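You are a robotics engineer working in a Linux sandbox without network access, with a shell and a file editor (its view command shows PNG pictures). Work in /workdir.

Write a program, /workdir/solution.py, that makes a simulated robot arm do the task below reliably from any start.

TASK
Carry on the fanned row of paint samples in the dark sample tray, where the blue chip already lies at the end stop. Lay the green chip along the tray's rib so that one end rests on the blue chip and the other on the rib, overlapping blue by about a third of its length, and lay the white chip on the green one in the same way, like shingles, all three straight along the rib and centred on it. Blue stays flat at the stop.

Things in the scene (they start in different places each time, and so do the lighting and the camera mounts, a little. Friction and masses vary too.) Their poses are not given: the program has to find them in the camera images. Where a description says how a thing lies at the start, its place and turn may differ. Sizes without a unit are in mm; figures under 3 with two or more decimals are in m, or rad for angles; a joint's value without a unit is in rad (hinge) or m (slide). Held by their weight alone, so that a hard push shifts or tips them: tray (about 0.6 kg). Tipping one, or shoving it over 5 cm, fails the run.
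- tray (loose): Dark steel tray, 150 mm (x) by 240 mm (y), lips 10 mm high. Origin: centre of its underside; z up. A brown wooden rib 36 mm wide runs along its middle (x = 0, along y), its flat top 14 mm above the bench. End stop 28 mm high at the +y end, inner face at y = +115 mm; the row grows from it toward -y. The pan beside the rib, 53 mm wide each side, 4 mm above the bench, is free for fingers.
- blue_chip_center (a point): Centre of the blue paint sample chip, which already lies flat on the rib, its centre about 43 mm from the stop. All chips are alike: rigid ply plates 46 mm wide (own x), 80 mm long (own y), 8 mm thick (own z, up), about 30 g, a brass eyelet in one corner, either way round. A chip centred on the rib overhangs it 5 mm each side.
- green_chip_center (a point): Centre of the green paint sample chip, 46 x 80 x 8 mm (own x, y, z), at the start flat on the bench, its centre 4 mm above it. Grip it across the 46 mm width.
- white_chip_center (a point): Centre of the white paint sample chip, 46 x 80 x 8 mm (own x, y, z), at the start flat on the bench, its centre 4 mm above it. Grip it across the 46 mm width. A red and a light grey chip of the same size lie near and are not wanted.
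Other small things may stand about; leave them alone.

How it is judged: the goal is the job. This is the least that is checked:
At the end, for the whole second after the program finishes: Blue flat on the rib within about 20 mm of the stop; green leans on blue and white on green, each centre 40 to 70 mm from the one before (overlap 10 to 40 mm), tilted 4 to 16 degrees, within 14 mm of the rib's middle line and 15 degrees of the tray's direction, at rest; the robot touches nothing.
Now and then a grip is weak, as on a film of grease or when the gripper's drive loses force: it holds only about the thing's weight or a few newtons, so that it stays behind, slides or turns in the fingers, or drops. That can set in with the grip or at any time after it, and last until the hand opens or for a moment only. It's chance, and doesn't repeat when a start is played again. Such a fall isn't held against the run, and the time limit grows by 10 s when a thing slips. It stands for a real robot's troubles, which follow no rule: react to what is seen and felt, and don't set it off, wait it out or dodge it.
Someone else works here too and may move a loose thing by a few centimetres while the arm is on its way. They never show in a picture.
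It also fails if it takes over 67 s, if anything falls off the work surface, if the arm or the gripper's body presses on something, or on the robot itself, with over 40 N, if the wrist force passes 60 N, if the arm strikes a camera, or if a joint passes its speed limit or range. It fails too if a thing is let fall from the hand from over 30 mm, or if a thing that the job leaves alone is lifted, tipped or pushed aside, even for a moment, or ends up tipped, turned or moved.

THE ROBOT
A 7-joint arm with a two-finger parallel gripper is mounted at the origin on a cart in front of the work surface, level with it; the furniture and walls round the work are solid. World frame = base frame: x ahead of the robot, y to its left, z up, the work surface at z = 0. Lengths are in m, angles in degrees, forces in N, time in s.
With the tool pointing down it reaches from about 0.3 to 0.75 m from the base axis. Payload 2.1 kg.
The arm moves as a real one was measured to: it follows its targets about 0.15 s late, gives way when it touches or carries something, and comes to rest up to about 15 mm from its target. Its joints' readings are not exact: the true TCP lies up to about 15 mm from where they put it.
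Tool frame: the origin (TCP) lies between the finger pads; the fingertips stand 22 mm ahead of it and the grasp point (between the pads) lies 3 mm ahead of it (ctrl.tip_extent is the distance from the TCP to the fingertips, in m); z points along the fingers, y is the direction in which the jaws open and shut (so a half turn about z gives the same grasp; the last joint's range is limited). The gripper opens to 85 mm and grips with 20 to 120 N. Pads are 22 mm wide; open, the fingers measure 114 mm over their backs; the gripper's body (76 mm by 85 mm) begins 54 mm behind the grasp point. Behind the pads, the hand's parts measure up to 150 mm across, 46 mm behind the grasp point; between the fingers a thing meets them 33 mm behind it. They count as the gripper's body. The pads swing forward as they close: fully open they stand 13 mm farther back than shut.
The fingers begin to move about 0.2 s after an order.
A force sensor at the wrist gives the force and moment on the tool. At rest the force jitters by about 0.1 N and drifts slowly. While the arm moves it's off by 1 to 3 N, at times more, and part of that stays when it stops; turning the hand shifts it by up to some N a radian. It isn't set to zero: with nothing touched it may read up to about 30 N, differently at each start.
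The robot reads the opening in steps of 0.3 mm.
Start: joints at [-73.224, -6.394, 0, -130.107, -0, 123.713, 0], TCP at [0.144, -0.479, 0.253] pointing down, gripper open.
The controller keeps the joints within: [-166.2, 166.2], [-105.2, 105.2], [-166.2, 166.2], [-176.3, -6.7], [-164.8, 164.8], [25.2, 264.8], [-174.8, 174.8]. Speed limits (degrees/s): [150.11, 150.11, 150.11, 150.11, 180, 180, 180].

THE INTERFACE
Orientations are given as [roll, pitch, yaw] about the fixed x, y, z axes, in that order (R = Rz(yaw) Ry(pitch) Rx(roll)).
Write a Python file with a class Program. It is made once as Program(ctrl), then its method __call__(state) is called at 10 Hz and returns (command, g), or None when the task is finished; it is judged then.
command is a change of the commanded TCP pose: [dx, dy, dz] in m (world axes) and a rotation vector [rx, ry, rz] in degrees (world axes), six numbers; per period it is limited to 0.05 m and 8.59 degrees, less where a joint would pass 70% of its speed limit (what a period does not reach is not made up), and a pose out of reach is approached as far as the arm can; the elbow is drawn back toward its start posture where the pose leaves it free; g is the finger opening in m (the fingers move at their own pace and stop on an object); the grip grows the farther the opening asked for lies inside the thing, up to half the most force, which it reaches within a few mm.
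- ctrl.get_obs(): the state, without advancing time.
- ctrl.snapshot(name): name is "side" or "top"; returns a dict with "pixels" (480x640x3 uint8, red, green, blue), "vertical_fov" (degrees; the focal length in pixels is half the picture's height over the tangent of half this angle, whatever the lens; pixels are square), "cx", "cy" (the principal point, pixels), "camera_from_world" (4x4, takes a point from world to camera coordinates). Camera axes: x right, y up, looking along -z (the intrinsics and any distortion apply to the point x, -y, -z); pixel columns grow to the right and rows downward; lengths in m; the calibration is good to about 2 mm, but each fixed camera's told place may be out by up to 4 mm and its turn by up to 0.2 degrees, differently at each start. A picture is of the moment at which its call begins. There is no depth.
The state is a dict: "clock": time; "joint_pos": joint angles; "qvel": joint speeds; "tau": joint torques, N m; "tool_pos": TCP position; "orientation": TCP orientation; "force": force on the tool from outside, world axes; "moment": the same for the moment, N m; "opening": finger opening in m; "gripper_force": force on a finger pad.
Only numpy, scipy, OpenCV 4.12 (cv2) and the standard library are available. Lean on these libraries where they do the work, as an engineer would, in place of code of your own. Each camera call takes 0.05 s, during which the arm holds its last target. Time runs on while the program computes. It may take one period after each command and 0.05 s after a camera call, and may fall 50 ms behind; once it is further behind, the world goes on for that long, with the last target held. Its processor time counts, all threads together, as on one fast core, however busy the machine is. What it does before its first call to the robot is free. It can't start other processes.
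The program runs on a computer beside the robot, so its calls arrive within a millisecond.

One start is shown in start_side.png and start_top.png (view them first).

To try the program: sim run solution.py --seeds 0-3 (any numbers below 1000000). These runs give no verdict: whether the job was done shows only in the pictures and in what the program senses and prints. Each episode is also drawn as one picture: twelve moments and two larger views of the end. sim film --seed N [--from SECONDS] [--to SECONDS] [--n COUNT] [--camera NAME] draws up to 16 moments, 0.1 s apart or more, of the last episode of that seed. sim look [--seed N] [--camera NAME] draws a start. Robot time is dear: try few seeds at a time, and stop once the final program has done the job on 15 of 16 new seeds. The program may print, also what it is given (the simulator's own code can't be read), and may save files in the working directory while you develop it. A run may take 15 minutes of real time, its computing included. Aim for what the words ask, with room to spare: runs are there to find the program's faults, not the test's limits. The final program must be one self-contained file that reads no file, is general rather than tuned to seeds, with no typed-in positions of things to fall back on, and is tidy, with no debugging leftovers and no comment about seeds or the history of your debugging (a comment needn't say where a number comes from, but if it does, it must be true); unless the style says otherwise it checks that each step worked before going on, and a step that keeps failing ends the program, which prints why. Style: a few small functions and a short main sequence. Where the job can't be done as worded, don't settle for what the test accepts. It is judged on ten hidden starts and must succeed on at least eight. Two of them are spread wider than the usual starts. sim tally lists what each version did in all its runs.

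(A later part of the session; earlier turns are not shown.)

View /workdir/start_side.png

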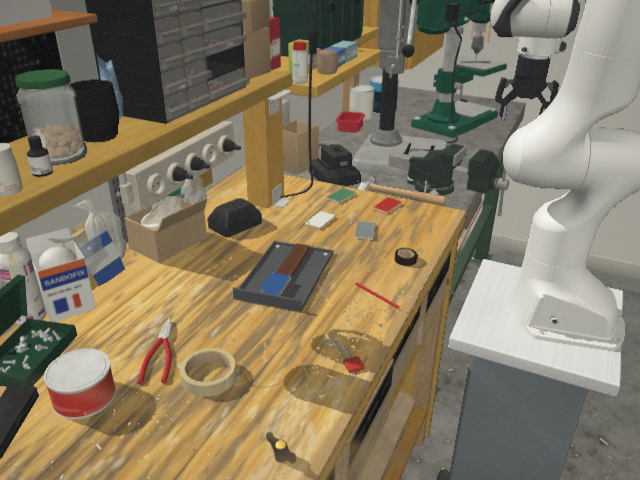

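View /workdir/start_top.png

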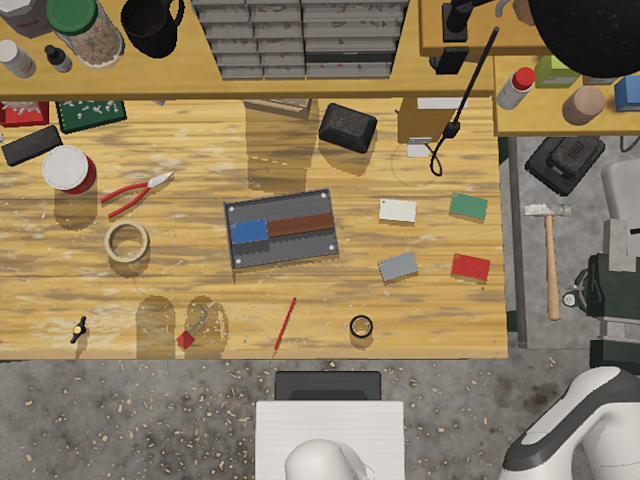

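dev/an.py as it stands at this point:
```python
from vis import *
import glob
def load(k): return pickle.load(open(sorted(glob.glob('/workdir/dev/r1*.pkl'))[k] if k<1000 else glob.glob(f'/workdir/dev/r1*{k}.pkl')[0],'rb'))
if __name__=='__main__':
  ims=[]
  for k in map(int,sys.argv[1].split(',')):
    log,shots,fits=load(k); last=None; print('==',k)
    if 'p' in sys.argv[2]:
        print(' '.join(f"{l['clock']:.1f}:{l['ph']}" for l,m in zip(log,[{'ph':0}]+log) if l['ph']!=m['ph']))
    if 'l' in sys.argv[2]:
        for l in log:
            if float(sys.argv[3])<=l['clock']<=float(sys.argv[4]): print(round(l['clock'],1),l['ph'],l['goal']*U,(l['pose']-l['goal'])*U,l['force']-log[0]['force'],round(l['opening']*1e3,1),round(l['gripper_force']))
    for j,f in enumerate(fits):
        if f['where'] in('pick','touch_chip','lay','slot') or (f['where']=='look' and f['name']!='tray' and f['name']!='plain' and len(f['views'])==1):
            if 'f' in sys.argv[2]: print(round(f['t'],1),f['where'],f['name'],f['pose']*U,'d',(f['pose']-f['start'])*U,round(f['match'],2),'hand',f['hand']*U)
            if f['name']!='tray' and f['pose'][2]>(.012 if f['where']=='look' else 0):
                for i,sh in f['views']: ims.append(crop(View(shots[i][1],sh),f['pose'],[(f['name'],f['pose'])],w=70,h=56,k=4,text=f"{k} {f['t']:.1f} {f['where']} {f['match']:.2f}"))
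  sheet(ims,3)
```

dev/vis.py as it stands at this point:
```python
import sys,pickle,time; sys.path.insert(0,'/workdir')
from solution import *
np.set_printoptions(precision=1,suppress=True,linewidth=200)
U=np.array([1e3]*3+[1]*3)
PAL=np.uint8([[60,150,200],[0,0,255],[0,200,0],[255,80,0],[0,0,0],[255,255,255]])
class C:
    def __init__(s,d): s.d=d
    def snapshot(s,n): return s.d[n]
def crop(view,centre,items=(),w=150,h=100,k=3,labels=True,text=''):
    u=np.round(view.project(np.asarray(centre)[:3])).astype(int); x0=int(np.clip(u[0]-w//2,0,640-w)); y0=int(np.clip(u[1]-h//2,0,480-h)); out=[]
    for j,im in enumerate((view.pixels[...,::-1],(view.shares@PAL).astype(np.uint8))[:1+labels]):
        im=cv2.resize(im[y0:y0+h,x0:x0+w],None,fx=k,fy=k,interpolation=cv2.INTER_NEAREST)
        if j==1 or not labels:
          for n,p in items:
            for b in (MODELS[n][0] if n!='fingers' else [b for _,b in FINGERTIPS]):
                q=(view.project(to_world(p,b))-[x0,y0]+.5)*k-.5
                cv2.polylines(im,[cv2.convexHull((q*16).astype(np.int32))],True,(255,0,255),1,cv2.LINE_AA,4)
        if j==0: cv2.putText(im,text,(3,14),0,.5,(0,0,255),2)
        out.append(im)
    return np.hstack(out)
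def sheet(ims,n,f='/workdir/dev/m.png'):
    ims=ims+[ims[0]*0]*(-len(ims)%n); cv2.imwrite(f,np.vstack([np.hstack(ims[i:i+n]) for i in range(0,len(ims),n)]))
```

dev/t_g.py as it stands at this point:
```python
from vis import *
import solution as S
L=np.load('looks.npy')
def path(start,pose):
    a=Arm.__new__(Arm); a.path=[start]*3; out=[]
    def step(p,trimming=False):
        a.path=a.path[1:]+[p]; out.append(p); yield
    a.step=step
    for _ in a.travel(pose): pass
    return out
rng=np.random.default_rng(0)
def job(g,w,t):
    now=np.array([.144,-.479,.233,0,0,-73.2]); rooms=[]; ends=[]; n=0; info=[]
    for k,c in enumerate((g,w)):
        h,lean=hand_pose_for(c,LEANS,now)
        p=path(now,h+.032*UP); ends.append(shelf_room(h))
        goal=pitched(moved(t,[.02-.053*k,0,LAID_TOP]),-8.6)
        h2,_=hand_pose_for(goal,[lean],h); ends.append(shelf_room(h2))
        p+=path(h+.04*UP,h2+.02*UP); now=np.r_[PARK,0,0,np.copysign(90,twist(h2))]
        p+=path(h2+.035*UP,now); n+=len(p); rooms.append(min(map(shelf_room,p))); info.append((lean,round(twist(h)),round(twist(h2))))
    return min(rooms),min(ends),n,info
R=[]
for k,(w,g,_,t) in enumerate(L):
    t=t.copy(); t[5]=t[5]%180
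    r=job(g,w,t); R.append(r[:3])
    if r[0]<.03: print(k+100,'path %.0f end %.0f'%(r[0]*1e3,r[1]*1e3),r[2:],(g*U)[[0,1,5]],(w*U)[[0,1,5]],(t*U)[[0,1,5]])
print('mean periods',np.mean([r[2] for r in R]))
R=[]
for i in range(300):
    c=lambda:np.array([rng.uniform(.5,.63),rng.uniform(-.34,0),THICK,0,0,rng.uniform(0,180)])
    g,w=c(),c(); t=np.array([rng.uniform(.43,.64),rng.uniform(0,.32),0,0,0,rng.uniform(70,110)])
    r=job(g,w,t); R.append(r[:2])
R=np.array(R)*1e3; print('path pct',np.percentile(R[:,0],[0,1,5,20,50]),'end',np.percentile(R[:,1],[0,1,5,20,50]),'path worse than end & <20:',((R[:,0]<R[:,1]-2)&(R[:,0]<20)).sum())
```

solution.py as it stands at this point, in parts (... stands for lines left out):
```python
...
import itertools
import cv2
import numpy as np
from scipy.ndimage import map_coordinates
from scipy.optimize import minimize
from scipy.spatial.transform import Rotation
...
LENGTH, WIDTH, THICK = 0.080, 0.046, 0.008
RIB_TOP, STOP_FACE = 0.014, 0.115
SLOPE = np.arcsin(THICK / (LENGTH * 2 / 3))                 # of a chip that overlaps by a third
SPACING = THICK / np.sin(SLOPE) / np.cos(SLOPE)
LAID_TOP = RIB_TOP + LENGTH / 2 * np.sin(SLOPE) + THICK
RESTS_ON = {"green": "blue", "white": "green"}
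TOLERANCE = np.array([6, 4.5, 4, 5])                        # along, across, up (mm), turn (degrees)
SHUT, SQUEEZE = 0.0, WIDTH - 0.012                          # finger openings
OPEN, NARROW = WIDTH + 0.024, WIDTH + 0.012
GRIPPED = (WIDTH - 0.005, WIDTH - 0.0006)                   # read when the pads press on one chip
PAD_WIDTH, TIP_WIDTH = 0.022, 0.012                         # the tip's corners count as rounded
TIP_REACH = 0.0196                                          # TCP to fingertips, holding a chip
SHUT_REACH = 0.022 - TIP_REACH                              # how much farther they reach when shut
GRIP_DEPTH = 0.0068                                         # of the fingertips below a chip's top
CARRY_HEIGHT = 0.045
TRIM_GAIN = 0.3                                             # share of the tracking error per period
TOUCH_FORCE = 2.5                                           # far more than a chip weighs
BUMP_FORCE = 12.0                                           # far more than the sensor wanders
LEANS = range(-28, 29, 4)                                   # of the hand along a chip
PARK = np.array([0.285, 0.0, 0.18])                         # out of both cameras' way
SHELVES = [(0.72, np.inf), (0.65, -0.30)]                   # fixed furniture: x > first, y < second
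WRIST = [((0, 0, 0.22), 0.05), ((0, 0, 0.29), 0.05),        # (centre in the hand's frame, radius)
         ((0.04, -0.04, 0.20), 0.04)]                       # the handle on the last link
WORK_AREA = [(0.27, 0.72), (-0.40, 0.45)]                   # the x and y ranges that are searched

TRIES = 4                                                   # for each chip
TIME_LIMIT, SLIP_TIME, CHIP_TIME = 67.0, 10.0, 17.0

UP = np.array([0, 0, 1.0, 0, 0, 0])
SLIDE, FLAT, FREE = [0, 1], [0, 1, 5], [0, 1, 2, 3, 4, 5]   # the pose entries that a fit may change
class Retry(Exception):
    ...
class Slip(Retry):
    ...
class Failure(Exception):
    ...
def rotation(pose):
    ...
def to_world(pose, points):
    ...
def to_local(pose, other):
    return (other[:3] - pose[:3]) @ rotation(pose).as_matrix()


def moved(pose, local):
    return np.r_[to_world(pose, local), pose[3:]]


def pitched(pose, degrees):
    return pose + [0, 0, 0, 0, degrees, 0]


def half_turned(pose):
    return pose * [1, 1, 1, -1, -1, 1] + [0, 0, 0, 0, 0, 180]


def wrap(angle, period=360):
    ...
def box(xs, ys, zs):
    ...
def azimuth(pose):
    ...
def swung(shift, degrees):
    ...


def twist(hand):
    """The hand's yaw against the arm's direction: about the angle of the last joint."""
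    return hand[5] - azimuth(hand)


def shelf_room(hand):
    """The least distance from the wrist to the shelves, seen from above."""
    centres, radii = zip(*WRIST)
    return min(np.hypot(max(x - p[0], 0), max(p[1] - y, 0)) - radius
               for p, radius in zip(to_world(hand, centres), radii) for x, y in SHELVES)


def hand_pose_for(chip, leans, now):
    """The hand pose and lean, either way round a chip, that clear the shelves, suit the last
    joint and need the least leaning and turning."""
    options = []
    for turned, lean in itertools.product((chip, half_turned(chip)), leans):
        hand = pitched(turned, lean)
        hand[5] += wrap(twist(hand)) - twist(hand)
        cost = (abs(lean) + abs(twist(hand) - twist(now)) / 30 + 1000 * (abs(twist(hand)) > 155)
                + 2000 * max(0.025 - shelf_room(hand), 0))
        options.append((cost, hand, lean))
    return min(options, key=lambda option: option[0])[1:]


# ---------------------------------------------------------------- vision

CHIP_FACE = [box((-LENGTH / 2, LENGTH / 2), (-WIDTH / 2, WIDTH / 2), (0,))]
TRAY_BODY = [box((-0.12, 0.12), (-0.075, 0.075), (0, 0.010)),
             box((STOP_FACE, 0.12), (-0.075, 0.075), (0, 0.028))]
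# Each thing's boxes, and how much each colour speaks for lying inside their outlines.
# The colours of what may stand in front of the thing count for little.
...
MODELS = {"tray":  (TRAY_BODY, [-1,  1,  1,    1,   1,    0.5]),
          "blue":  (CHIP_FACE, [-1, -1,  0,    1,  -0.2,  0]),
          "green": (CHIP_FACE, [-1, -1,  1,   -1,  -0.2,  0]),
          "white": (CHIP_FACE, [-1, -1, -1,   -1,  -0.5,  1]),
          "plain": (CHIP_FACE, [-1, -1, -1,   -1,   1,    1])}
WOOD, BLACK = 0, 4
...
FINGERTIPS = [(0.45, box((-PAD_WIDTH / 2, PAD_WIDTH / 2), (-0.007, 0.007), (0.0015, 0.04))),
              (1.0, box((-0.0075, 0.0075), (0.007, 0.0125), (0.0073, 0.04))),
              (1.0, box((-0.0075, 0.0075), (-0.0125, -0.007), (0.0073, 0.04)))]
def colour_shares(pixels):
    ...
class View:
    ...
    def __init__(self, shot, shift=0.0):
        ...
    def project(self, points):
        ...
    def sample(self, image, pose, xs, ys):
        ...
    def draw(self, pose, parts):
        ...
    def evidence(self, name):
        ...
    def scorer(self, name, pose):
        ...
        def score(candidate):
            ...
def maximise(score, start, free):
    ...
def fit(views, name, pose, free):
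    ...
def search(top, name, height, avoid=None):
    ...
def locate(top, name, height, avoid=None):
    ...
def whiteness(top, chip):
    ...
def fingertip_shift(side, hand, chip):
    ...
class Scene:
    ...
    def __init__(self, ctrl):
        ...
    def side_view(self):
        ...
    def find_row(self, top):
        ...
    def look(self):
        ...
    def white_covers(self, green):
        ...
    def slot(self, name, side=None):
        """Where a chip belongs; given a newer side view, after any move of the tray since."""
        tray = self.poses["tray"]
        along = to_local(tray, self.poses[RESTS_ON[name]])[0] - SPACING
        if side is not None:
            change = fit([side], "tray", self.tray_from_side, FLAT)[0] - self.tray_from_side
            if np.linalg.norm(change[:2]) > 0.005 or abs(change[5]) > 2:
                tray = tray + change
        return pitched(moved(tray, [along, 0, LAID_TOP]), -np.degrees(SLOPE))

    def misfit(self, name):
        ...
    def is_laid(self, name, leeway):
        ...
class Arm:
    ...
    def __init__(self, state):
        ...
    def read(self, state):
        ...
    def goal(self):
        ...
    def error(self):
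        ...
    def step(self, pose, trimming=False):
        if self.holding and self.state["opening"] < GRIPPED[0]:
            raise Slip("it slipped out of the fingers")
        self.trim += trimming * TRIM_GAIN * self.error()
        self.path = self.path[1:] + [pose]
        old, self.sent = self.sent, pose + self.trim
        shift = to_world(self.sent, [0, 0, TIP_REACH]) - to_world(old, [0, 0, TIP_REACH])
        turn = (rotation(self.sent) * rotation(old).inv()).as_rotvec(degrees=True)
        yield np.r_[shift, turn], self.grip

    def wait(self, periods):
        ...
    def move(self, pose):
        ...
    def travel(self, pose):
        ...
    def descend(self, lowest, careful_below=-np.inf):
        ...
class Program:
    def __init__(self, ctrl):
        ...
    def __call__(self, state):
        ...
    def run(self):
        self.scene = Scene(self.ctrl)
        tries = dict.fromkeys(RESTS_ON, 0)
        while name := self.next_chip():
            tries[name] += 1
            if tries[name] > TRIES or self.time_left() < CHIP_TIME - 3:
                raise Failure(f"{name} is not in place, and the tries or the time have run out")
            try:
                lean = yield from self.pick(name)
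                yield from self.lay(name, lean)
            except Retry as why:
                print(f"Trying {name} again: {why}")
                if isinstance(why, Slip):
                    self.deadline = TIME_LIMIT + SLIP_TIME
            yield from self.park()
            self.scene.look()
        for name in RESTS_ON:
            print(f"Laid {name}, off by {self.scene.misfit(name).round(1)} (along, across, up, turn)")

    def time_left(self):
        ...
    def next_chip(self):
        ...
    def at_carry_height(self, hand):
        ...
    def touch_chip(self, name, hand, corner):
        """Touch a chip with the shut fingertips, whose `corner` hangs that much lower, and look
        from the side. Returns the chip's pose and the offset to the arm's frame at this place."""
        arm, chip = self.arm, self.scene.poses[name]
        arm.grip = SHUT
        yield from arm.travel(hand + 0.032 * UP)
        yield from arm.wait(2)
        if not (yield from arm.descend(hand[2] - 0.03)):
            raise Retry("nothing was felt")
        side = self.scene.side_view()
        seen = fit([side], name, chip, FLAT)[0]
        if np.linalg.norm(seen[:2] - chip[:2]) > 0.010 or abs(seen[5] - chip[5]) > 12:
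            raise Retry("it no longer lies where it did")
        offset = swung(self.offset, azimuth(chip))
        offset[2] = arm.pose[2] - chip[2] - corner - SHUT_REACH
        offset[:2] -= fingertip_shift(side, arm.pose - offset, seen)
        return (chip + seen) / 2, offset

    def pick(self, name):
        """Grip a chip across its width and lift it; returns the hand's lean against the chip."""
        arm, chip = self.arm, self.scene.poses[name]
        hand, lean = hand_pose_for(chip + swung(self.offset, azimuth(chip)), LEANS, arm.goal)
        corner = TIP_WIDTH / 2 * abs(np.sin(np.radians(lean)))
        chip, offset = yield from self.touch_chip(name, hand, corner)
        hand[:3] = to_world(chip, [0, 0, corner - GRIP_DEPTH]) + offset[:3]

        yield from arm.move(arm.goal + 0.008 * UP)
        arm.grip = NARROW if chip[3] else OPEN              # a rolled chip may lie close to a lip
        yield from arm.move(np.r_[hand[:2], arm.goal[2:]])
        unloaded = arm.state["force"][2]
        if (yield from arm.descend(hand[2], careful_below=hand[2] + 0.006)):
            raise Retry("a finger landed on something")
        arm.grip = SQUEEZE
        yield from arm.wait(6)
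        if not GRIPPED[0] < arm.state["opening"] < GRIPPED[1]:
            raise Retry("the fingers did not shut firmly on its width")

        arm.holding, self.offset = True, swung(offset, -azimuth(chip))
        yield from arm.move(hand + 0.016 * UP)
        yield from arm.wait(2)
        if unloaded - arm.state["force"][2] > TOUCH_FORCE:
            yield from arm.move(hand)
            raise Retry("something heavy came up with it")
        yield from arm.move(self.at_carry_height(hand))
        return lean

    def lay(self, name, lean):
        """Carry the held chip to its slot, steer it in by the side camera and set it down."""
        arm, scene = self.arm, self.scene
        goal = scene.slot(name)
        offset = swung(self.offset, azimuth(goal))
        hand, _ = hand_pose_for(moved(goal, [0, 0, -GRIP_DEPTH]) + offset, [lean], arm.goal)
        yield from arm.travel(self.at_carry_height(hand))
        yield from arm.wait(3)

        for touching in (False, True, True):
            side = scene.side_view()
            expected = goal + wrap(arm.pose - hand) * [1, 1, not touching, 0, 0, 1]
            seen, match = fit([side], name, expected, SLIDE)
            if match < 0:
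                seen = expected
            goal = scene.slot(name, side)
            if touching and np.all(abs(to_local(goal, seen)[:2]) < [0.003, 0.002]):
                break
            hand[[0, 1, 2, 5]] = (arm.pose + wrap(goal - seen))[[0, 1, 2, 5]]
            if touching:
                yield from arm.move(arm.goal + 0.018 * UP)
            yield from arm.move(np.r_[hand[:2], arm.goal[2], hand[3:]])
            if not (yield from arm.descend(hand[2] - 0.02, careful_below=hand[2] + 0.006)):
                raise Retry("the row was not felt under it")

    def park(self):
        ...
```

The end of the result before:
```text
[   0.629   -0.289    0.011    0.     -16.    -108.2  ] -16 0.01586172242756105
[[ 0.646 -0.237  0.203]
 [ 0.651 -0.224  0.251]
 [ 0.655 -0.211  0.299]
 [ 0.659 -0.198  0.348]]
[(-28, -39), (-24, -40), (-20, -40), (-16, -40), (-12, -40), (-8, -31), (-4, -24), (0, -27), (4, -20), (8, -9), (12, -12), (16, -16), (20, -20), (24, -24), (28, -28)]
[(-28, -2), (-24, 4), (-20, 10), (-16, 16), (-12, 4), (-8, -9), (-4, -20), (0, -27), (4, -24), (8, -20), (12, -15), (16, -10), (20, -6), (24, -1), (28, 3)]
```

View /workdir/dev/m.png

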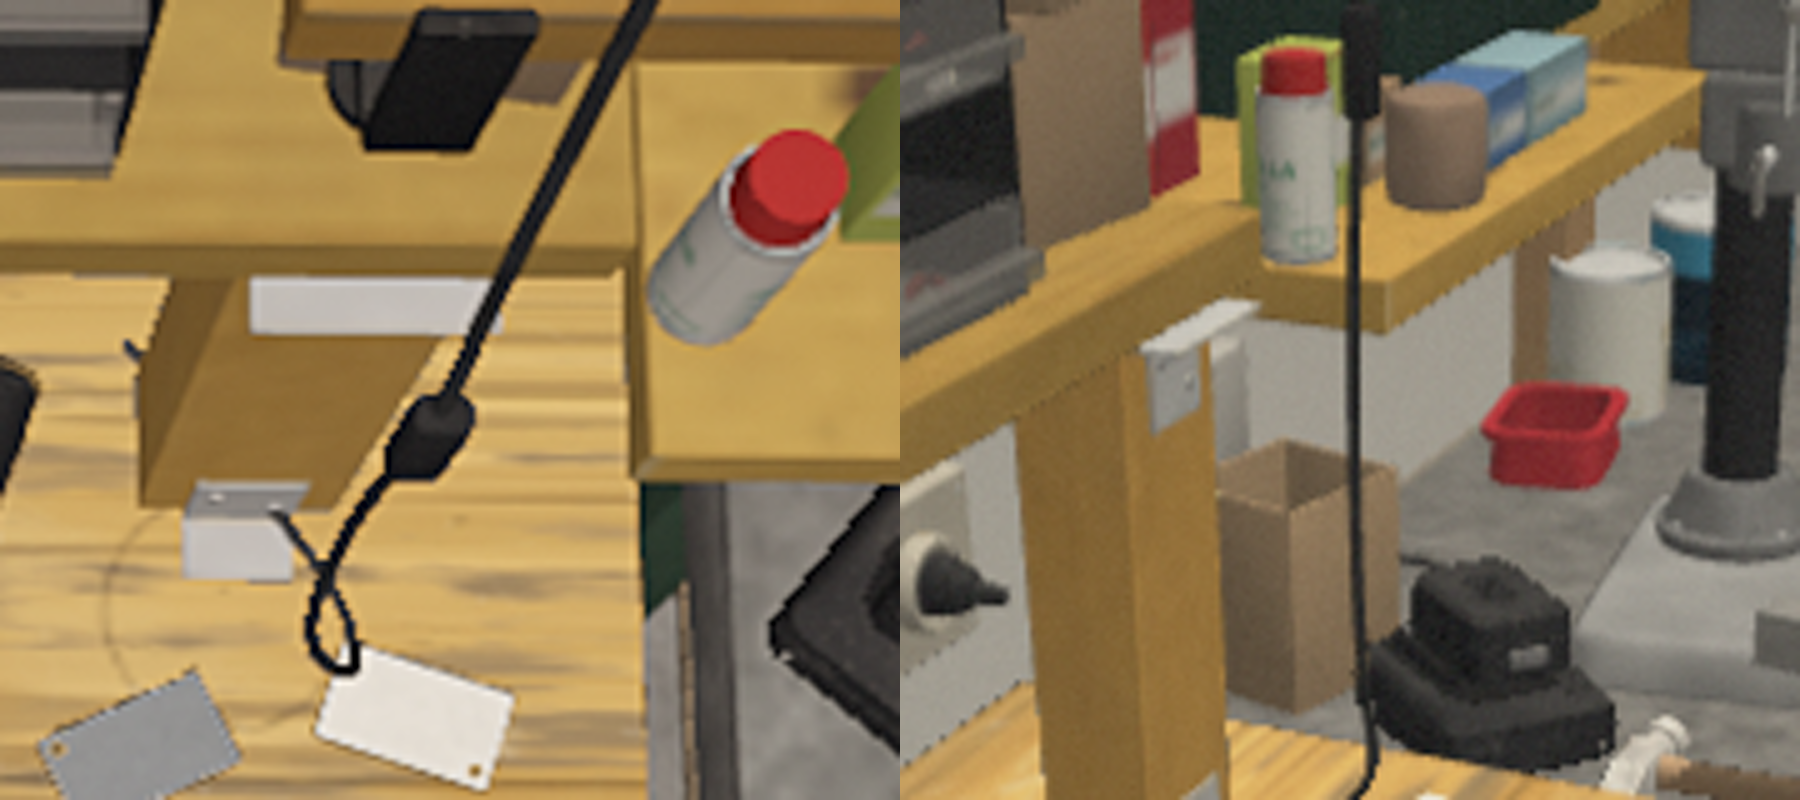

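```bash
cd /workdir/dev && cat > t_j.py <<'E'
from an import *
np.set_printoptions(precision=3)
log,shots,fits=load(1048)
top=View(shots[0][1]); side=View(shots[1][1],[f for f in fits if f['where']=='lay'][0]['views'][0][1])
print(side.shift)
def tri(pt,ps):
    A=[]
    for v,(u,w) in((top,pt),(side,ps)):
        M=v.matrix.copy(); M[:,3]+=M[:,:3]@(np.zeros(3)+v.shift)
        A+= [M[0]-u*M[2], M[1]-w*M[2]]
    A=np.array(A); x=np.linalg.lstsq(A[:,:3],-A[:,3],rcond=None)[0]; return x, (top.project(x)-pt).round(1), (side.project(x)-ps).round(1)
def onz(v,p,z):
    A=np.array([v.matrix[0]-p[0]*v.matrix[2], v.matrix[1]-p[1]*v.matrix[2]])
    return np.linalg.solve(A[:,:2],-A[:,3]-A[:,2]*z)
T=lambda x,y:(360+x/5-.5,40+y/5-.5); S=lambda x,y:(220+(x-900)/5-.5,20+y/5-.5)
for n,a,b in(('plate near',T(252,333),S(1158,350)),('plate far',T(500,333),S(1260,305)),('corner top',T(648,458),S(1390,284)),('corner low',T(637,478),S(1385,333)),('inner corner',T(637,245),S(1250,210)),('can top',T(797,178),S(1295,52)),('post',T(142,503),S(1140,800+(600/3-20)*5-800))):
    print(n,tri(a,b))
for z in (.26,.28,.29): print(z,'main edge',onz(top,T(100,245),z),onz(top,T(600,245),z),onz(top,T(100,273),z-.03), 'left',onz(top,(100,84),z-.03))
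print(top.matrix, side.matrix)
E
python t_j.py
```

```text
[-0.001 -0.011 -0.002]
plate near (array([ 0.698, -0.153,  0.308]), array([-1. , -2.3]), array([2. , 0.4]))
plate far (array([ 0.695, -0.244,  0.306]), array([0.1, 0.2]), array([-0.2, -0. ]))
corner top (array([ 0.647, -0.294,  0.309]), array([0.3, 0.8]), array([-0.7, -0.1]))
corner low (array([ 0.65 , -0.298,  0.281]), array([0., 0.]), array([-0., -0.]))
inner corner (array([ 0.716, -0.282,  0.342]), array([-0.4, -1. ]), array([0.8, 0.2]))
can top (array([ 0.706, -0.313,  0.415]), array([0.2, 0.5]), array([-0.4, -0.1]))
post (array([ 0.732, -0.155,  0.001]), array([-0.4, -1.1]), array([1.1, 0.2]))
0.26 main edge [ 0.746 -0.107] [ 0.748 -0.294] [ 0.747 -0.111] left [0.762 0.422]
0.28 main edge [ 0.738 -0.105] [ 0.739 -0.288] [ 0.739 -0.108] left [0.754 0.415]
0.29 main edge [ 0.733 -0.103] [ 0.735 -0.285] [ 0.735 -0.107] left [0.75  0.412]
[[  49.134 -621.54  -302.714  412.281]
 [-576.069   -6.417 -329.718  616.547]
 [   0.147   -0.01    -0.989    1.297]] [[-411.729 -485.605 -175.405  641.947]
 [ -34.049   97.163 -618.809  354.135]
 [   0.364   -0.768   -0.527    1.177]]
```

```bash
cd /workdir/dev && cat > t_k.py <<'E'
from an import *
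inf=np.inf
BOX=np.array([[(0.712,-inf,-inf),(inf,inf,inf)],[(0.693,-.25,-inf),(inf,-.15,inf)],[(0.645,-inf,0.28),(inf,-.293,inf)]])
SP=np.array([(0,0,.23,.047),(0,0,.275,.047),(0,0,.32,.047),(.04,-.04,.2,.04),(0,.055,.065,.025),(0,-.055,.065,.025)])
def room(h,rise=0.04):
    c=to_world(h+rise*UP,SP[:,:3])[:,None]
    return (np.linalg.norm(c-np.clip(c,BOX[:,0],BOX[:,1]),axis=-1)-SP[:,3:]).min()
def best(c,leans,rolls):
    o=[]
    for t in(c,half_turned(c)):
        for l in leans:
            for r in rolls:
                h=t+[0,0,0,r,l,0]; h[5]+=wrap(twist(h))-twist(h)
                if abs(twist(h))>155: continue
                o.append((abs(l)+3*abs(r)+2000*max(.025-room(h),0),round(room(h)*1e3),l,r))
    return min(o)[1:]
if __name__=='__main__':
  L=np.load('looks.npy')
  for k,c in [(k+100,c) for k,l in enumerate(L) for c in l[:2]]+[(203,np.array([.6298,-.2768,.008,0,0,71.8]))]:
    a=best(c,LEANS,[0])
    if a[1] or a[0]<25: print(k,(c*U)[[0,1,5]],a,best(c,LEANS,[-4,0,4]))
  for x,y in ((.6,-.3),(.62,-.2),(.62,-.3),(.64,-.2),(.64,-.28),(.66,-.2),(.66,-.3),(.66,-.05)):
    print(x,y,'pitch only',[best(np.array([x,y,.008,0,0,a]),LEANS,[0])[0] for a in range(0,180,15)],'\n        with roll',[best(np.array([x,y,.008,0,0,a]),LEANS,[-4,0,4])[0] for a in range(0,180,15)])
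  for f in sorted(glob.glob('r1*.pkl'))[5:]:
    log,shots,fits=pickle.load(open(f,'rb'))
    off=[f['offset'] for f in fits if 'offset' in f][-1]
    r=[room(l['pose']-swung(off,azimuth(l['pose'])),0) for l in log]; print(f[-8:],round(min(r)*1e3),log[np.argmin(r)]['pose']*U,end='\n')
E
python t_k.py
```

```text
102 [614.9 -42.8 118.8] (24, 0, 0) (24, 0, 0)
102 [ 625.9 -209.8   40.9] (25, 20, 0) (25, 20, 0)
110 [ 591.8 -160.6   75.9] (23, 0, 0) (23, 0, 0)
115 [ 621.  -228.8   27.2] (22, 0, 0) (22, 0, 0)
118 [ 611.2 -151.3   41.2] (24, 4, 0) (24, 4, 0)
119 [ 637.2 -221.5  136.3] (15, -28, 0) (15, -28, 0)
122 [ 573.9 -303.7    2. ] (24, 0, 0) (24, 0, 0)
125 [ 675.6 -302.4   41.8] (-3, 28, 0) (-3, 28, 0)
126 [ 654.1 -227.3   18.8] (31, 20, 0) (31, 20, 0)
129 [ 618.8 -253.9   27.2] (24, 12, 0) (24, 12, 0)
131 [ 629.2 -270.2   57.7] (28, 28, 0) (28, 28, 0)
132 [ 633.  -228.9  162.9] (31, -20, 0) (31, -20, 0)
133 [ 605.5 -273.9    1.2] (27, 8, 0) (27, 8, 0)
135 [ 632.7 -175.2  169.4] (30, -12, 0) (30, -12, 0)
138 [ 597.1 -228.3  103.7] (17, 0, 0) (17, 0, 0)
203 [ 629.8 -276.8   71.8] (0, -8, 0) (19, 28, 4)
0.6 -0.3 pitch only [30, 29, 26, 32, 30, 26, 25, 23, 28, 37, 33, 24] 
        with roll [30, 29, 26, 32, 30, 26, 25, 23, 28, 37, 33, 24]
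0.62 -0.2 pitch only [26, 26, 24, 25, 16, -5, -7, -5, 16, 25, 28, 23] 
        with roll [26, 26, 24, 25, 16, -5, -7, -5, 16, 25, 28, 23]
0.62 -0.3 pitch only [26, 25, 34, 24, 28, 11, 12, 8, 9, 25, 26, 32] 
        with roll [26, 25, 34, 24, 28, 27, 12, 8, 9, 25, 26, 32]
0.64 -0.2 pitch only [24, 27, 25, 12, -4, -25, -25, -25, -4, 12, 25, 24] 
        with roll [24, 27, 25, 12, -4, -25, -25, -25, -4, 12, 25, 24]
0.64 -0.28 pitch only [33, 36, 28, 27, 15, -8, -8, -17, -4, 11, 23, 27] 
        with roll [33, 36, 28, 27, 15, -8, -8, -17, -4, 11, 23, 27]
0.66 -0.2 pitch only [23, 24, 9, -6, -25, -25, -25, -25, -25, -6, 9, 24] 
        with roll [23, 24, 9, -6, -25, -25, -25, -25, -25, -6, 9, 24]
0.66 -0.3 pitch only [17, 31, 26, 10, -5, -25, -25, -24, -14, -9, 7, 23] 
        with roll [17, 31, 26, 10, -5, -25, -25, -24, -14, -9, 7, 23]
0.66 -0.05 pitch only [29, 31, 22, 10, -5, -25, -25, -25, -5, 10, 26, 25] 
        with roll [29, 31, 22, 10, -5, -25, -25, -25, -5, 10, 26, 25]
7816.pkl 88 [551.7 217.3  55.   -1.9  -9.9  73.2]
1487.pkl 29 [609.3  96.5  53.8  -2.2  -8.7  88.4]
8792.pkl 20 [633.2 -93.2  42.9   0.2  -6.2 -12.6]
9184.pkl 6 [ 641.3 -269.3   48.7    1.    12.9 -162.1]
4846.pkl 90 [ 497.7 -228.1   38.3    0.1   -0.7  -12.6]
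3156.pkl 5 [ 661.  -306.9   41.7    0.8   19.6 -137.7]
7261.pkl 40 [ 576.7 -265.5   43.8    1.3    1.8 -164.7]
3850.pkl 20 [ 624.4 -303.8   41.5    2.2   19.7 -121.5]
5980.pkl 40 [594.4 -26.9  52.6   2.    8.2 -84.4]
2576.pkl 81 [ 545.2 -162.8   34.7    0.2   -0.1  -60.7]
5501.pkl 53 [ 558.1 -288.3   43.9    1.5    1.6 -160.7]
6580.pkl 27 [610.6 307.   34.8   0.1  -0.1 -65.4]
5817.pkl -14 [ 632.8 -233.2   44.2   -1.4   -5.7   18.8]
5976.pkl 25 [ 636.4 -272.4   47.9   -0.3  -22.4  -15.8]
7155.pkl 28 [611.6  95.3  53.2  -2.3  -8.7  89.2]
1048.pkl -37 [ 619.3 -287.1   34.7    1.5   12.    70.8]
5851.pkl 11 [ 663.  -320.6   42.6    2.4   28.3 -137. ]
```

```bash
cd /workdir/dev && cat > t_l.py <<'E'
from an import *
for f in sorted(glob.glob('r1*.pkl'))[5:]:
    log,shots,fits=pickle.load(open(f,'rb'))
    T=np.array([l['trim'] for l in log])*U
    print(f[-8:],abs(T).max(0), 'offset',[f['offset'] for f in fits if 'offset' in f][-1][:3]*1e3)
log,shots,fits=load(1048)
for l in log[235:270:2]: print(round(l['clock'],1),l['trim']*U,(l['pose']-l['goal'])*U,(l['force']-log[0]['force']))
log,shots,fits=load(5851)
for l in log[235:315:2]: print(round(l['clock'],1),l['ph'],l['trim']*U,(l['pose']-l['goal'])*U,(l['force']-log[0]['force']),round(l['opening']*1e3,1))
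E
python t_l.py
```

```text
7816.pkl [6.6 5.1 4.4 1.2 1.6 1.5] offset [-2.  -8.   3.4]
1487.pkl [6.9 4.8 4.  1.5 1.4 1.4] offset [ 3.  -5.   3.8]
8792.pkl [10.   4.5  7.2  1.4  1.9  2. ] offset [  4.  -14.    3.6]
9184.pkl [7.7 3.7 6.4 1.4 1.6 1.2] offset [-3.  -4.   3.5]
4846.pkl [7.1 4.4 4.4 1.4 1.8 1.5] offset [ 2.  -3.   2.4]
3156.pkl [7.7 4.8 4.3 1.7 2.2 1.7] offset [ 6.  -5.   2.4]
7261.pkl [8.6 4.2 7.2 1.8 1.9 2. ] offset [ 4.  -6.   2.1]
3850.pkl [8.2 4.6 7.9 2.2 1.8 2. ] offset [  1.  -16.    1.4]
5980.pkl [8.3 5.4 6.1 1.6 1.9 1.7] offset [ 1.  -8.   3.6]
2576.pkl [7.8 6.2 5.  1.5 2.5 1.7] offset [  6.  -11.    1.9]
5501.pkl [8.1 4.5 6.5 1.9 1.3 1.9] offset [ 7.  -8.   1.3]
6580.pkl [7.7 3.4 4.7 1.6 0.8 1.5] offset [-3.  -8.   0.8]
5817.pkl [7.3 3.5 5.4 1.7 1.6 1.2] offset [  0.2 -12.8   4.2]
5976.pkl [7.5 9.1 4.8 1.6 2.5 1.5] offset [-2.  -2.6  4.8]
7155.pkl [13.9  5.8  6.6  1.9  1.4  2. ] offset [ 4.7 -3.7  3.8]
1048.pkl [9.8 9.2 9.8 2.6 1.6 2.4] offset [  4.5 -11.8   3.1]
5851.pkl [7.3 5.  8.1 1.9 2.2 1.6] offset [  4.3 -10.3   2.6]
24.5 [ 5.2  1.1  1.1  0.3  0.1 -1.3] [-0.1  1.4  3.1 -0.8 -0.4  1.9] [-5.6  1.9  0.7]
24.7 [ 6.6  0.   0.4  0.4  0.3 -2.1] [-3.   1.8  6.9 -0.1 -0.4  1.3] [-9.8  1.9  2.3]
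24.9 [ 7.9 -0.5 -0.6  0.4  0.5 -2.4] [-5.2  0.9  0.   0.4 -0.3  0.3] [-13.4   1.7   3.1]
25.1 [ 7.9 -0.5 -0.6  0.4  0.5 -2.4] [-6.9 -0.8 -9.6  0.8 -0.2 -0.2] [-14.    2.4  -0.6]
25.3 [ 7.9 -0.5 -0.6  0.4  0.5 -2.4] [ -7.4  -3.  -10.9   1.2  -0.1  -0.2] [-20.5   4.1   0.5]
25.5 [ 7.9 -0.5 -0.6  0.4  0.5 -2.4] [ -2.8 -16.7 -10.4   1.5  -0.1  -0.2] [-18.7   1.2  -0.8]
25.7 [ 7.9 -0.5 -0.6  0.4  0.5 -2.4] [ -0.3 -22.7 -10.3   1.5  -0.   -1. ] [-17.3  -4.6  -1.3]
25.9 [ 9.1  5.9  5.6 -0.6  0.5 -1.5] [ -1.  -10.1  -6.1   1.7  -0.   -1.5] [-14.7  -2.4  -1.7]
26.1 [ 9.7  7.4  9.4 -1.7  0.5 -0.8] [-1.  -0.3  0.   1.8 -0.1 -1. ] [-10.9  -2.1  -1.5]
26.3 [ 9.4  4.7  9.4 -2.5  0.7 -0.5] [ 1.5  5.6  6.3  1.1 -0.3 -0.5] [-7.1 -1.3 -0.9]
26.5 [ 6.3  1.   7.2 -2.5  1.  -0.3] [ 6.3  6.   7.  -0.4 -0.5 -0.3] [-0.4  0.3 -0.4]
26.7 [ 1.8 -1.9  4.  -1.9  1.2 -0.2] [ 7.2  4.4  5.2 -1.1 -0.4 -0.1] [ 1.   0.3 -0. ]
26.9 [-0.4 -3.   2.  -1.4  1.3 -0.1] [ 2.5  1.   2.7 -0.7 -0.  -0.1] [ 1.  -0.1  0.2]
27.1 [-0.6 -2.9  1.2 -1.1  1.3 -0. ] [-0.2 -0.3  5.1 -0.5  0.1 -0.2] [1.1 0.7 0. ]
27.3 [ 0.2 -2.9  0.1 -0.9  1.2  0.1] [-1.7  0.1  4.8 -0.2  0.1 -0.1] [1.  0.2 0.2]
27.5 [ 2.2 -3.2 -0.5 -0.9  1.1  0.1] [-3.8  0.6  0.2  0.2  0.1 -0.1] [1.3 0.2 0.4]
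27.7 [ 2.2 -3.2 -0.5 -0.9  1.1  0.1] [-4.   0.7 -0.6  0.2  0.1 -0. ] [1.1 0.  0.1]
27.9 [ 2.2 -3.2 -0.5 -0.9  1.1  0.1] [-3.8  0.7 -0.5  0.2  0.1 -0. ] [1.  0.3 0.1]
24.5 pick/touch_chip/travel/move [ 2.9  1.  -0.3 -1.1 -0.1 -1.6] [-20.4  17.5   7.2  -0.8  -2.7  14.8] [-0.3 -0.3 -0.3] 0.0
24.7 pick/touch_chip/travel/move [ 2.9  1.  -0.3 -1.1 -0.1 -1.6] [-17.6  14.3   4.7  -0.9  -2.5  11.8] [ 0.  -1.8  0.8] 0.0
24.9 pick/touch_chip/travel/move [ 2.9  1.  -0.3 -1.1 -0.1 -1.6] [-13.   11.2   3.1  -1.   -2.1   8.6] [-0.7 -0.1  0.1] 0.0
25.1 pick/touch_chip/travel/move [ 2.9  1.  -0.3 -1.1 -0.1 -1.6] [-8.2  7.1  1.3 -1.  -1.7  5.1] [-0.1  0.4 -0.3] 0.0
25.3 pick/touch_chip/travel/move [ 2.9  1.  -0.3 -1.1 -0.1 -1.6] [-7.4  3.2 -0.4 -1.2 -1.2  1.8] [ 0.1 -0.7  0.3] 0.0
25.5 pick/touch_chip/travel/move [ 2.9  1.  -0.3 -1.1 -0.1 -1.6] [-29.9   2.6  -0.5  -1.3  -1.    0.5] [-0.2 -0.8  0.1] 0.0
25.7 pick/touch_chip/travel/move [ 2.9  1.  -0.3 -1.1 -0.1 -1.6] [-50.9   5.9   3.9  -1.   -0.2  -0.1] [-0.2 -1.4  0.2] 0.0
25.9 pick/touch_chip/travel/move [ 2.9  1.  -0.3 -1.1 -0.1 -1.6] [-48.1   6.    7.   -0.4   0.   -0.3] [ 0.3 -0.5 -0.1] 0.0
26.1 pick/touch_chip/travel/move [ 2.9  1.  -0.3 -1.1 -0.1 -1.6] [-22.8   4.6   4.2   0.4  -0.2  -0.3] [-1.2 -0.2 -0.5] 0.0
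26.3 pick/touch_chip/wait [ 2.9  1.  -0.3 -1.1 -0.1 -1.6] [-0.5  1.5 -0.2  0.9 -0.4 -0.4] [ 0.6 -0.3  0.2] 0.0
26.5 pick/touch_chip/descend [ 1.5  1.5  0.9 -1.6  0.2 -1.3] [ 2.4 -1.2  1.8  0.8 -0.7 -0.4] [-0.1 -0.6  0.3] 0.0
26.7 pick/touch_chip/descend [ 0.8  1.9  1.1 -1.9  0.6 -1.1] [ 0.7 -0.5  5.   0.4 -0.6 -0.3] [ 0.2 -1.1  0.2] 0.0
26.9 pick/touch_chip/descend [ 1.3  2.1  0.8 -1.9  0.9 -0.9] [-1.3 -0.3  5.3 -0.2 -0.3 -0.5] [ 0.2 -0.8  0.4] 0.0
27.1 pick/touch_chip/descend [ 2.2  2.   0.8 -1.6  0.9 -0.6] [-1.4  0.4  4.7 -0.6 -0.1 -0.5] [ 0.  -0.7  0.4] 0.0
27.3 pick/touch_chip/descend [ 2.8  1.3  0.8 -1.2  0.9 -0.3] [-0.9  1.5  4.9 -0.8  0.1 -0.4] [ 0.4 -1.2  0.4] 0.0
27.5 pick/touch_chip/descend [ 3.5  0.1  0.5 -0.6  0.8 -0.1] [-1.3  2.2  5.4 -1.   0.2 -0.3] [ 0.4 -0.8 -0.2] 0.0
27.7 pick/touch_chip/descend [ 4.7 -1.5 -0.   0.1  0.7  0.1] [-2.3  2.7  5.8 -1.3  0.2 -0.3] [ 0.1 -0.6  0.1] 0.0
27.9 pick/touch_chip/descend [ 6.1 -2.9 -0.6  0.9  0.6  0.3] [-2.   2.1  5.7 -1.1  0.1 -0.3] [ 0.3 -0.6  0.1] 0.0
28.1 pick/move [ 6.1 -2.9 -0.6  0.9  0.6  0.3] [-0.   0.9 -1.9 -0.5  0.2 -0.2] [-1.7 -0.3  5.6] -0.0
28.3 pick/move [ 6.1 -2.9 -0.6  0.9  0.6  0.3] [ 1.   0.  -7.3 -0.1  0.1  0.1] [ 0.  -0.8  0.1] 0.0
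28.5 pick/move [ 6.1 -2.9 -0.6  0.9  0.6  0.3] [ 6.2  3.1 -4.3  0.3  0.3  0.4] [ 0.  -0.8 -0.2] 0.0
28.7 pick/descend [ 3.4 -1.9  1.4  0.6  0.4  0. ] [ 5.1 -1.1  0.7  0.5  0.2  0.4] [ 0.8 -0.5  0.6] 13.2
28.9 pick/descend [ 1.1  0.3  1.9  0.2  0.3 -0.2] [ 3.7 -3.9  5.   0.6  0.2  0.3] [ 0.2 -0.9  0.7] 43.4
29.1 pick/descend [-0.6  1.4  0.8  0.   0.2 -0.4] [ 2.3 -0.9  6.9  0.3  0.1  0.4] [ 0.2 -1.3  0.6] 69.8
29.3 pick/descend [-0.5  0.7 -0.2  0.1  0.2 -0.6] [-1.1  1.7  4.3 -0.3  0.   0.3] [ 0.4 -0.6  0.2] 69.8
29.5 pick/descend [ 1.  -0.5 -0.6  0.4  0.2 -0.7] [-2.6  1.8  0.  -0.5 -0.   0.1] [ 0.1 -0.8 -0.3] 69.8
29.7 pick/descend [ 2.1 -1.2 -0.3  0.6  0.2 -0.7] [-1.4  0.9  1.6 -0.2  0.   0.1] [-0.1 -0.7  0.2] 69.8
29.9 pick/descend [ 2.4 -1.5 -0.5  0.6  0.2 -0.8] [-0.5  0.4  2.8  0.1  0.   0.2] [ 0.4 -0.9  0.6] 69.8
30.1 pick/descend [ 2.8 -1.6 -0.8  0.5  0.2 -1. ] [-0.7  0.3 -0.2  0.2 -0.1  0.2] [ 0.4 -1.1  0.4] 69.8
30.3 pick/wait [ 2.8 -1.6 -0.8  0.5  0.2 -1. ] [-0.7  0.3 -0.7  0.2 -0.   0.2] [ 0.2 -0.8  0.4] 69.8
30.5 pick/wait [ 2.8 -1.6 -0.8  0.5  0.2 -1. ] [-0.7  0.2 -0.4  0.2 -0.   0.2] [ 0.3 -0.8  0.1] 57.0
30.7 pick/wait [ 2.8 -1.6 -0.8  0.5  0.2 -1. ] [-0.2 -0.5  0.5  0.3  0.   0.2] [ 0.5 -0.9  0.1] 43.4
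31.0 pick/move [ 2.8 -1.6 -0.8  0.5  0.2 -1. ] [-0.3 -0.3 -7.7  0.2 -0.   0.2] [ 0.2 -1.   0.3] 43.4
31.2 pick/move [ 2.8 -1.6 -0.8  0.5  0.2 -1. ] [  0.5   0.1 -14.8   0.2   0.    0.2] [ 0.3 -0.6 -0.5] 43.4
31.4 pick/wait [ 2.8 -1.6 -0.8  0.5  0.2 -1. ] [ 3.8 -2.1 -7.2  0.8  0.2  0.2] [ 0.  -0.6  0.2] 43.4
31.6 pick/move [ 2.8 -1.6 -0.8  0.5  0.2 -1. ] [  4.9  -3.1 -12.5   1.    0.2   0.2] [-0.1 -0.7 -0.7] 43.4
31.8 pick/move [ 2.8 -1.6 -0.8  0.5  0.2 -1. ] [  5.7  -3.5 -24.2   1.1   0.2   0.2] [ 0.6 -0.9 -1. ] 43.4
32.0 lay/travel/move [ 2.8 -1.6 -0.8  0.5  0.2 -1. ] [ 14.   -7.2 -11.6   2.2   0.2   0.2] [ 0.  -1.3 -0. ] 43.4
32.2 lay/travel/move [ 2.8 -1.6 -0.8  0.5  0.2 -1. ] [38.  -7.8 -3.6  2.3  0.2  0.2] [ 0.1 -0.7  0.6] 43.4
32.4 lay/travel/move [ 2.8 -1.6 -0.8  0.5  0.2 -1. ] [56.9 -8.3 -9.6  0.7 -0.2 -1.1] [ 1.1 -0.5  0.2] 43.4
```

```bash
cd /workdir && python - <<'E'
s=open('solution.py').read()
def rep(a,b):
    global s
    assert s.count(a)==1,(s.count(a),a)
    s=s.replace(a,b)
i=s.index('SHELVES = ['); j=s.index('WORK_AREA =')
s=s[:i]+s[j:]
rep('''LEANS = range(-28, 29, 4)                                   # of the hand along a chip
''','''LEANS = list(itertools.product((0, -5, 5), range(-28, 29, 4)))  # the hand's roll and pitch on a chip
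''')
rep('''TRIES = 4 ''','''# The fixed furniture, as the low and high corners of boxes, and the room to keep from it.
SHELVES = np.array([[(0.712, -2, 0), (2, 2, 2)],            # the long shelf and its post
                    [(0.693, -0.25, 0.29), (2, -0.15, 2)],  # the bracket on that post
                    [(0.645, -2, 0.28), (2, -0.293, 2)]])   # the deeper shelf on the right
SHELF_ROOM = 0.022
# Balls round the wrist and round the handle on the last link: x, y, z in the hand's frame, radius.
WRIST = np.array([(0, 0, 0.23, 0.047), (0, 0, 0.275, 0.047), (0, 0, 0.32, 0.047), (0.04, -0.04, 0.2, 0.04)])

TRIES = 4 ''')
rep('''TOUCH_FORCE = 2.5 ''','''TRIM_LIMIT = np.array([0.012] * 3 + [3.0] * 3)              # so that a blocked arm does not push on
TOUCH_FORCE = 2.5 ''')
rep('''def pitched(pose, degrees):
    return pose + [0, 0, 0, 0, degrees, 0]
''','''def tilted(pose, roll, pitch):
    return pose + [0, 0, 0, roll, pitch, 0]
''')
i=s.index('def shelf_room'); j=s.index('# ---------------------------------------------------------------- vision')
s=s[:i]+'''def shelf_room(hand):
    """The least distance from the wrist to the furniture."""
    centres = to_world(hand, WRIST[:, :3])[:, None]
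    gaps = np.linalg.norm(centres - centres.clip(SHELVES[:, 0], SHELVES[:, 1]), axis=-1)
    return (gaps - WRIST[:, 3:]).min()


def hand_pose_for(chip, leans, now):
    """The hand pose and lean, either way round a chip, that clear the shelves, suit the last
    joint and need the least leaning and turning."""
    options = []
    for turned, (roll, pitch) in itertools.product((chip, half_turned(chip)), leans):
        hand = tilted(turned, roll, pitch)
        hand[5] += wrap(twist(hand)) - twist(hand)
        room = shelf_room(np.r_[hand[:2], CARRY_HEIGHT, hand[3:]])
        cost = (4 * abs(roll) + abs(pitch) + abs(twist(hand) - twist(now)) / 30
                + 1000 * (abs(twist(hand)) > 155) + 3000 * max(SHELF_ROOM - room, 0))
        options.append((cost, hand, (roll, pitch)))
    return min(options, key=lambda option: option[0])[1:]


'''+s[j:]
rep("return pitched(moved(tray, [along, 0, LAID_TOP]), -np.degrees(SLOPE))","return tilted(moved(tray, [along, 0, LAID_TOP]), 0, -np.degrees(SLOPE))")
rep("        self.trim += trimming * TRIM_GAIN * self.error()\n","        self.trim = np.clip(self.trim + trimming * TRIM_GAIN * self.error(), -TRIM_LIMIT, TRIM_LIMIT)\n")
rep('''                lean = yield from self.pick(name)
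                yield from self.lay(name, lean)''','''                pitch = yield from self.pick(name)
                yield from self.lay(name, pitch)''')
rep("returns the hand's lean against the chip.","returns the hand's pitch against the chip.")
rep('''        hand, lean = hand_pose_for(chip + swung(self.offset, azimuth(chip)), LEANS, arm.goal)
        corner = TIP_WIDTH / 2 * abs(np.sin(np.radians(lean)))
        chip, offset = yield from self.touch_chip(name, hand, corner)
        hand[:3] = to_world(chip, [0, 0, corner - GRIP_DEPTH]) + offset[:3]
''','''        hand, lean = hand_pose_for(chip, LEANS, arm.goal)
        low_finger, corner = abs(np.sin(np.radians(lean))) * [WIDTH / 2, TIP_WIDTH / 2]
        chip, offset = yield from self.touch_chip(name, hand, corner)
        hand[:3] = to_world(chip, [0, 0, low_finger + corner - GRIP_DEPTH]) + offset[:3]
''')
rep('''        arm.grip = SHUT
        yield from arm.travel(hand + 0.032 * UP)
        yield from arm.wait(2)
        if not (yield from arm.descend(hand[2] - 0.03)):''','''        offset = swung(self.offset, azimuth(chip))
        arm.grip = SHUT
        yield from arm.travel(hand + offset + 0.032 * UP)
        yield from arm.wait(2)
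        if not (yield from arm.descend(hand[2] + offset[2] - 0.03)):''')
rep('''        offset = swung(self.offset, azimuth(chip))
        offset[2] = arm''','''        offset[2] = arm''')
rep("        return lean\n","        return lean[1]\n")
rep("def lay(self, name, lean):","def lay(self, name, pitch):")
rep('''        offset = swung(self.offset, azimuth(goal))
        hand, _ = hand_pose_for(moved(goal, [0, 0, -GRIP_DEPTH]) + offset, [lean], arm.goal)
''','''        hand, _ = hand_pose_for(moved(goal, [0, 0, -GRIP_DEPTH]), [(0, pitch)], arm.goal)
        hand += swung(self.offset, azimuth(goal))
''')
open('solution.py','w').write(s)
E
cd dev; cat > t_g.py <<'E'
from vis import *
L=np.load('looks.npy')
L=np.concatenate([L,[[[.6298,-.2768,.008,0,0,71.8],[.527,-.021,.008,0,0,7],[0]*6,[.472,.178,0,0,0,81]]]])
def path(start,pose):
    a=Arm.__new__(Arm); a.path=[start]*3; out=[]
    def step(p,trimming=False):
        a.path=a.path[1:]+[p]; out.append(p); yield
    a.step=step
    for _ in a.travel(pose): pass
    return out
rng=np.random.default_rng(0)
def job(g,w,t):
    now=np.array([.144,-.479,.233,0,0,-73.2]); rooms=[]; ends=[]; n=0; info=[]
    for k,c in enumerate((g,w)):
        h,lean=hand_pose_for(c,LEANS,now)
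        p=path(now,h+.032*UP); ends.append(shelf_room(h+.037*UP))
        goal=tilted(moved(t,[.02-.053*k,0,LAID_TOP-.007]),0,-8.6)
        h2,_=hand_pose_for(goal,[(0,lean[1])],h); ends.append(shelf_room(h2+.024*UP))
        p+=path(h+.037*UP,h2+.024*UP); now=np.r_[PARK,0,0,np.copysign(90,twist(h2))]
        p+=path(h2+.035*UP,now); n+=len(p); rooms.append(min(map(shelf_room,p))); info.append((lean,round(twist(h)),round(twist(h2))))
    return min(rooms),min(ends),n,info,np.round(np.array(ends)*1e3)
R=[]
for k,(w,g,_,t) in enumerate(L):
    t=t.copy(); t[5]=t[5]%180
    r=job(g,w,t); R.append(r[:3])
    if r[0]<.022 or any(i[0]!=(0,0) for i in r[3]): print(k+100,'path %.0f end %.0f'%(r[0]*1e3,r[1]*1e3),r[2:],(g*U)[[0,1,5]],(w*U)[[0,1,5]],(t*U)[[0,1,5]])
print('mean periods',np.mean([r[2] for r in R]))
R=[]
for i in range(200):
    c=lambda:np.array([rng.uniform(.52,.65),rng.uniform(-.34,0),THICK,0,0,rng.uniform(0,180)])
    g,w=c(),c(); t=np.array([rng.uniform(.43,.65),rng.uniform(0,.32),0,0,0,rng.uniform(70,110)])
    r=job(g,w,t); R.append(r[:2])
    if r[0]<.012: print('path %.0f end %.0f'%(r[0]*1e3,r[1]*1e3),r[2:],(g*U)[[0,1,5]],(w*U)[[0,1,5]],(t*U)[[0,1,5]])
R=np.array(R)*1e3; print('path pct',np.percentile(R[:,0],[0,1,5,20,50]),'end',np.percentile(R[:,1],[0,1,5,20,50]),'path worse than end & <20:',((R[:,0]<R[:,1]-2)&(R[:,0]<20)).sum())
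t=time.process_time(); hand_pose_for(L[0,0],LEANS,L[0,0]); print(time.process_time()-t)
E
python t_g.py
```

```text
102 path 30 end 30 (118, [((0, 4), -121, -104), ((0, 0), -57, -98)], array([ 30., 198.,  50., 202.])) [ 625.9 -209.8   40.9] [614.9 -42.8 118.8] [469.2  53.8  84.9]
115 path 22 end 22 (114, [((0, 0), -133, -95), ((0, 0), -104, -89)], array([ 22., 176., 143., 166.])) [ 621.  -228.8   27.2] [ 465.2 -233.2   49.4] [483.8 121.5 101. ]
119 path 27 end 26 (146, [((0, 0), 87, 54), ((0, -12), -25, 58)], array([74., 51., 26., 68.])) [ 548.8 -112.9   75.4] [ 637.2 -221.5  136.3] [576.  264.3  79.7]
125 path 21 end 24 (153, [((0, 0), 67, 59), ((5, 28), -114, -117)], array([ 24.,  58.,  24., 131.])) [ 567.1 -243.4   44. ] [ 675.6 -302.4   41.8] [568.6 183.6  78.2]
126 path 24 end 23 (123, [((0, 16), -142, -86), ((0, 0), -76, -81)], array([ 23.,  77., 119.,  87.])) [ 654.1 -227.3   18.8] [ 482.1 -260.9   75.4] [553.6 113.6 107.6]
129 path 25 end 25 (151, [((0, 12), -130, -98), ((0, 0), -17, -93)], array([ 25.,  39., 246.,  41.])) [ 618.8 -253.9   27.2] [ 364.3 -188.2  135.6] [607.3 196.  101.9]
131 path 25 end 23 (121, [((0, 0), -56, -125), ((0, 24), -99, -121)], array([114., 108.,  23., 140.])) [ 523.4 -187.   103.9] [ 629.2 -270.2   57.7] [560.1 210.3  77.1]
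132 path 34 end 32 (125, [((0, 0), -44, -100), ((0, -20), 3, 85)], array([ 88., 144.,  32.,  99.])) [ 511.3 -272.4  108.3] [ 633.  -228.9  162.9] [515.6 183.3 101.3]
133 path 28 end 27 (125, [((0, 8), -155, -100), ((0, 0), -60, -95)], array([ 27.,  74., 110.,  73.])) [ 605.5 -273.9    1.2] [ 488.  -320.2   86.6] [586.2 124.2  94.2]
135 path 33 end 30 (109, [((0, -8), 5, -78), ((0, 0), -72, -73)], array([ 30.,  90., 185.,  64.])) [ 632.7 -175.2  169.4] [ 461.2 -140.1   90.8] [579.5  20.3 105.8]
140 path 21 end 21 (140, [((0, 0), 9, 58), ((5, -12), -84, -116)], array([100., 156.,  21., 195.])) [527. -21.   7.] [ 629.8 -276.8   71.8] [472. 178.  81.]
mean periods 114.6829268292683
path 12 end 12 (141, [((0, 0), -88, -94), ((0, 0), 12, -90)], array([88., 21., 50., 12.])) [577.2 -15.4  90. ] [ 575.3 -129.1  179.1] [638.8 147.2 100.3]
path 10 end 10 (230, [((0, 24), -127, 74), ((0, 0), 126, -102)], array([32., 11., 23., 10.])) [ 649.3 -232.6   32.9] [634.4 -63.8 120.2] [640.9 296.2  99.9]
path 4 end 4 (163, [((0, -4), -65, -88), ((0, 0), -134, -84)], array([18., 21., 27.,  4.])) [ 629.4 -242.5   93.8] [ 637.8 -101.    37.2] [642.6 109.5 103. ]
path 5 end 5 (146, [((0, 0), 7, -96), ((0, 0), -32, -92)], array([75., 22., 95.,  5.])) [552.7  -2.2   6.8] [ 534.9 -176.6  129.4] [633.8 271.1 108.8]
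path 9 end 9 (138, [((0, 0), -67, -73), ((0, 0), -115, -68)], array([89., 26., 31.,  9.])) [ 535.5 -211.9   91.5] [ 604.8 -225.7   44.8] [629.7   2.6 109.2]
path 5 end 5 (156, [((0, 0), -53, -76), ((0, 4), -102, -71)], array([44., 29., 25.,  5.])) [621.1 -90.3 118.9] [ 630.6 -193.7   61.3] [627.   27.4 108.8]
path pct [ 4.2  5.1 19.  23.6 27.8] end [ 4.2  5.1 19.  23.1 27. ] path worse than end & <20: 0
0.006666882000000207
```

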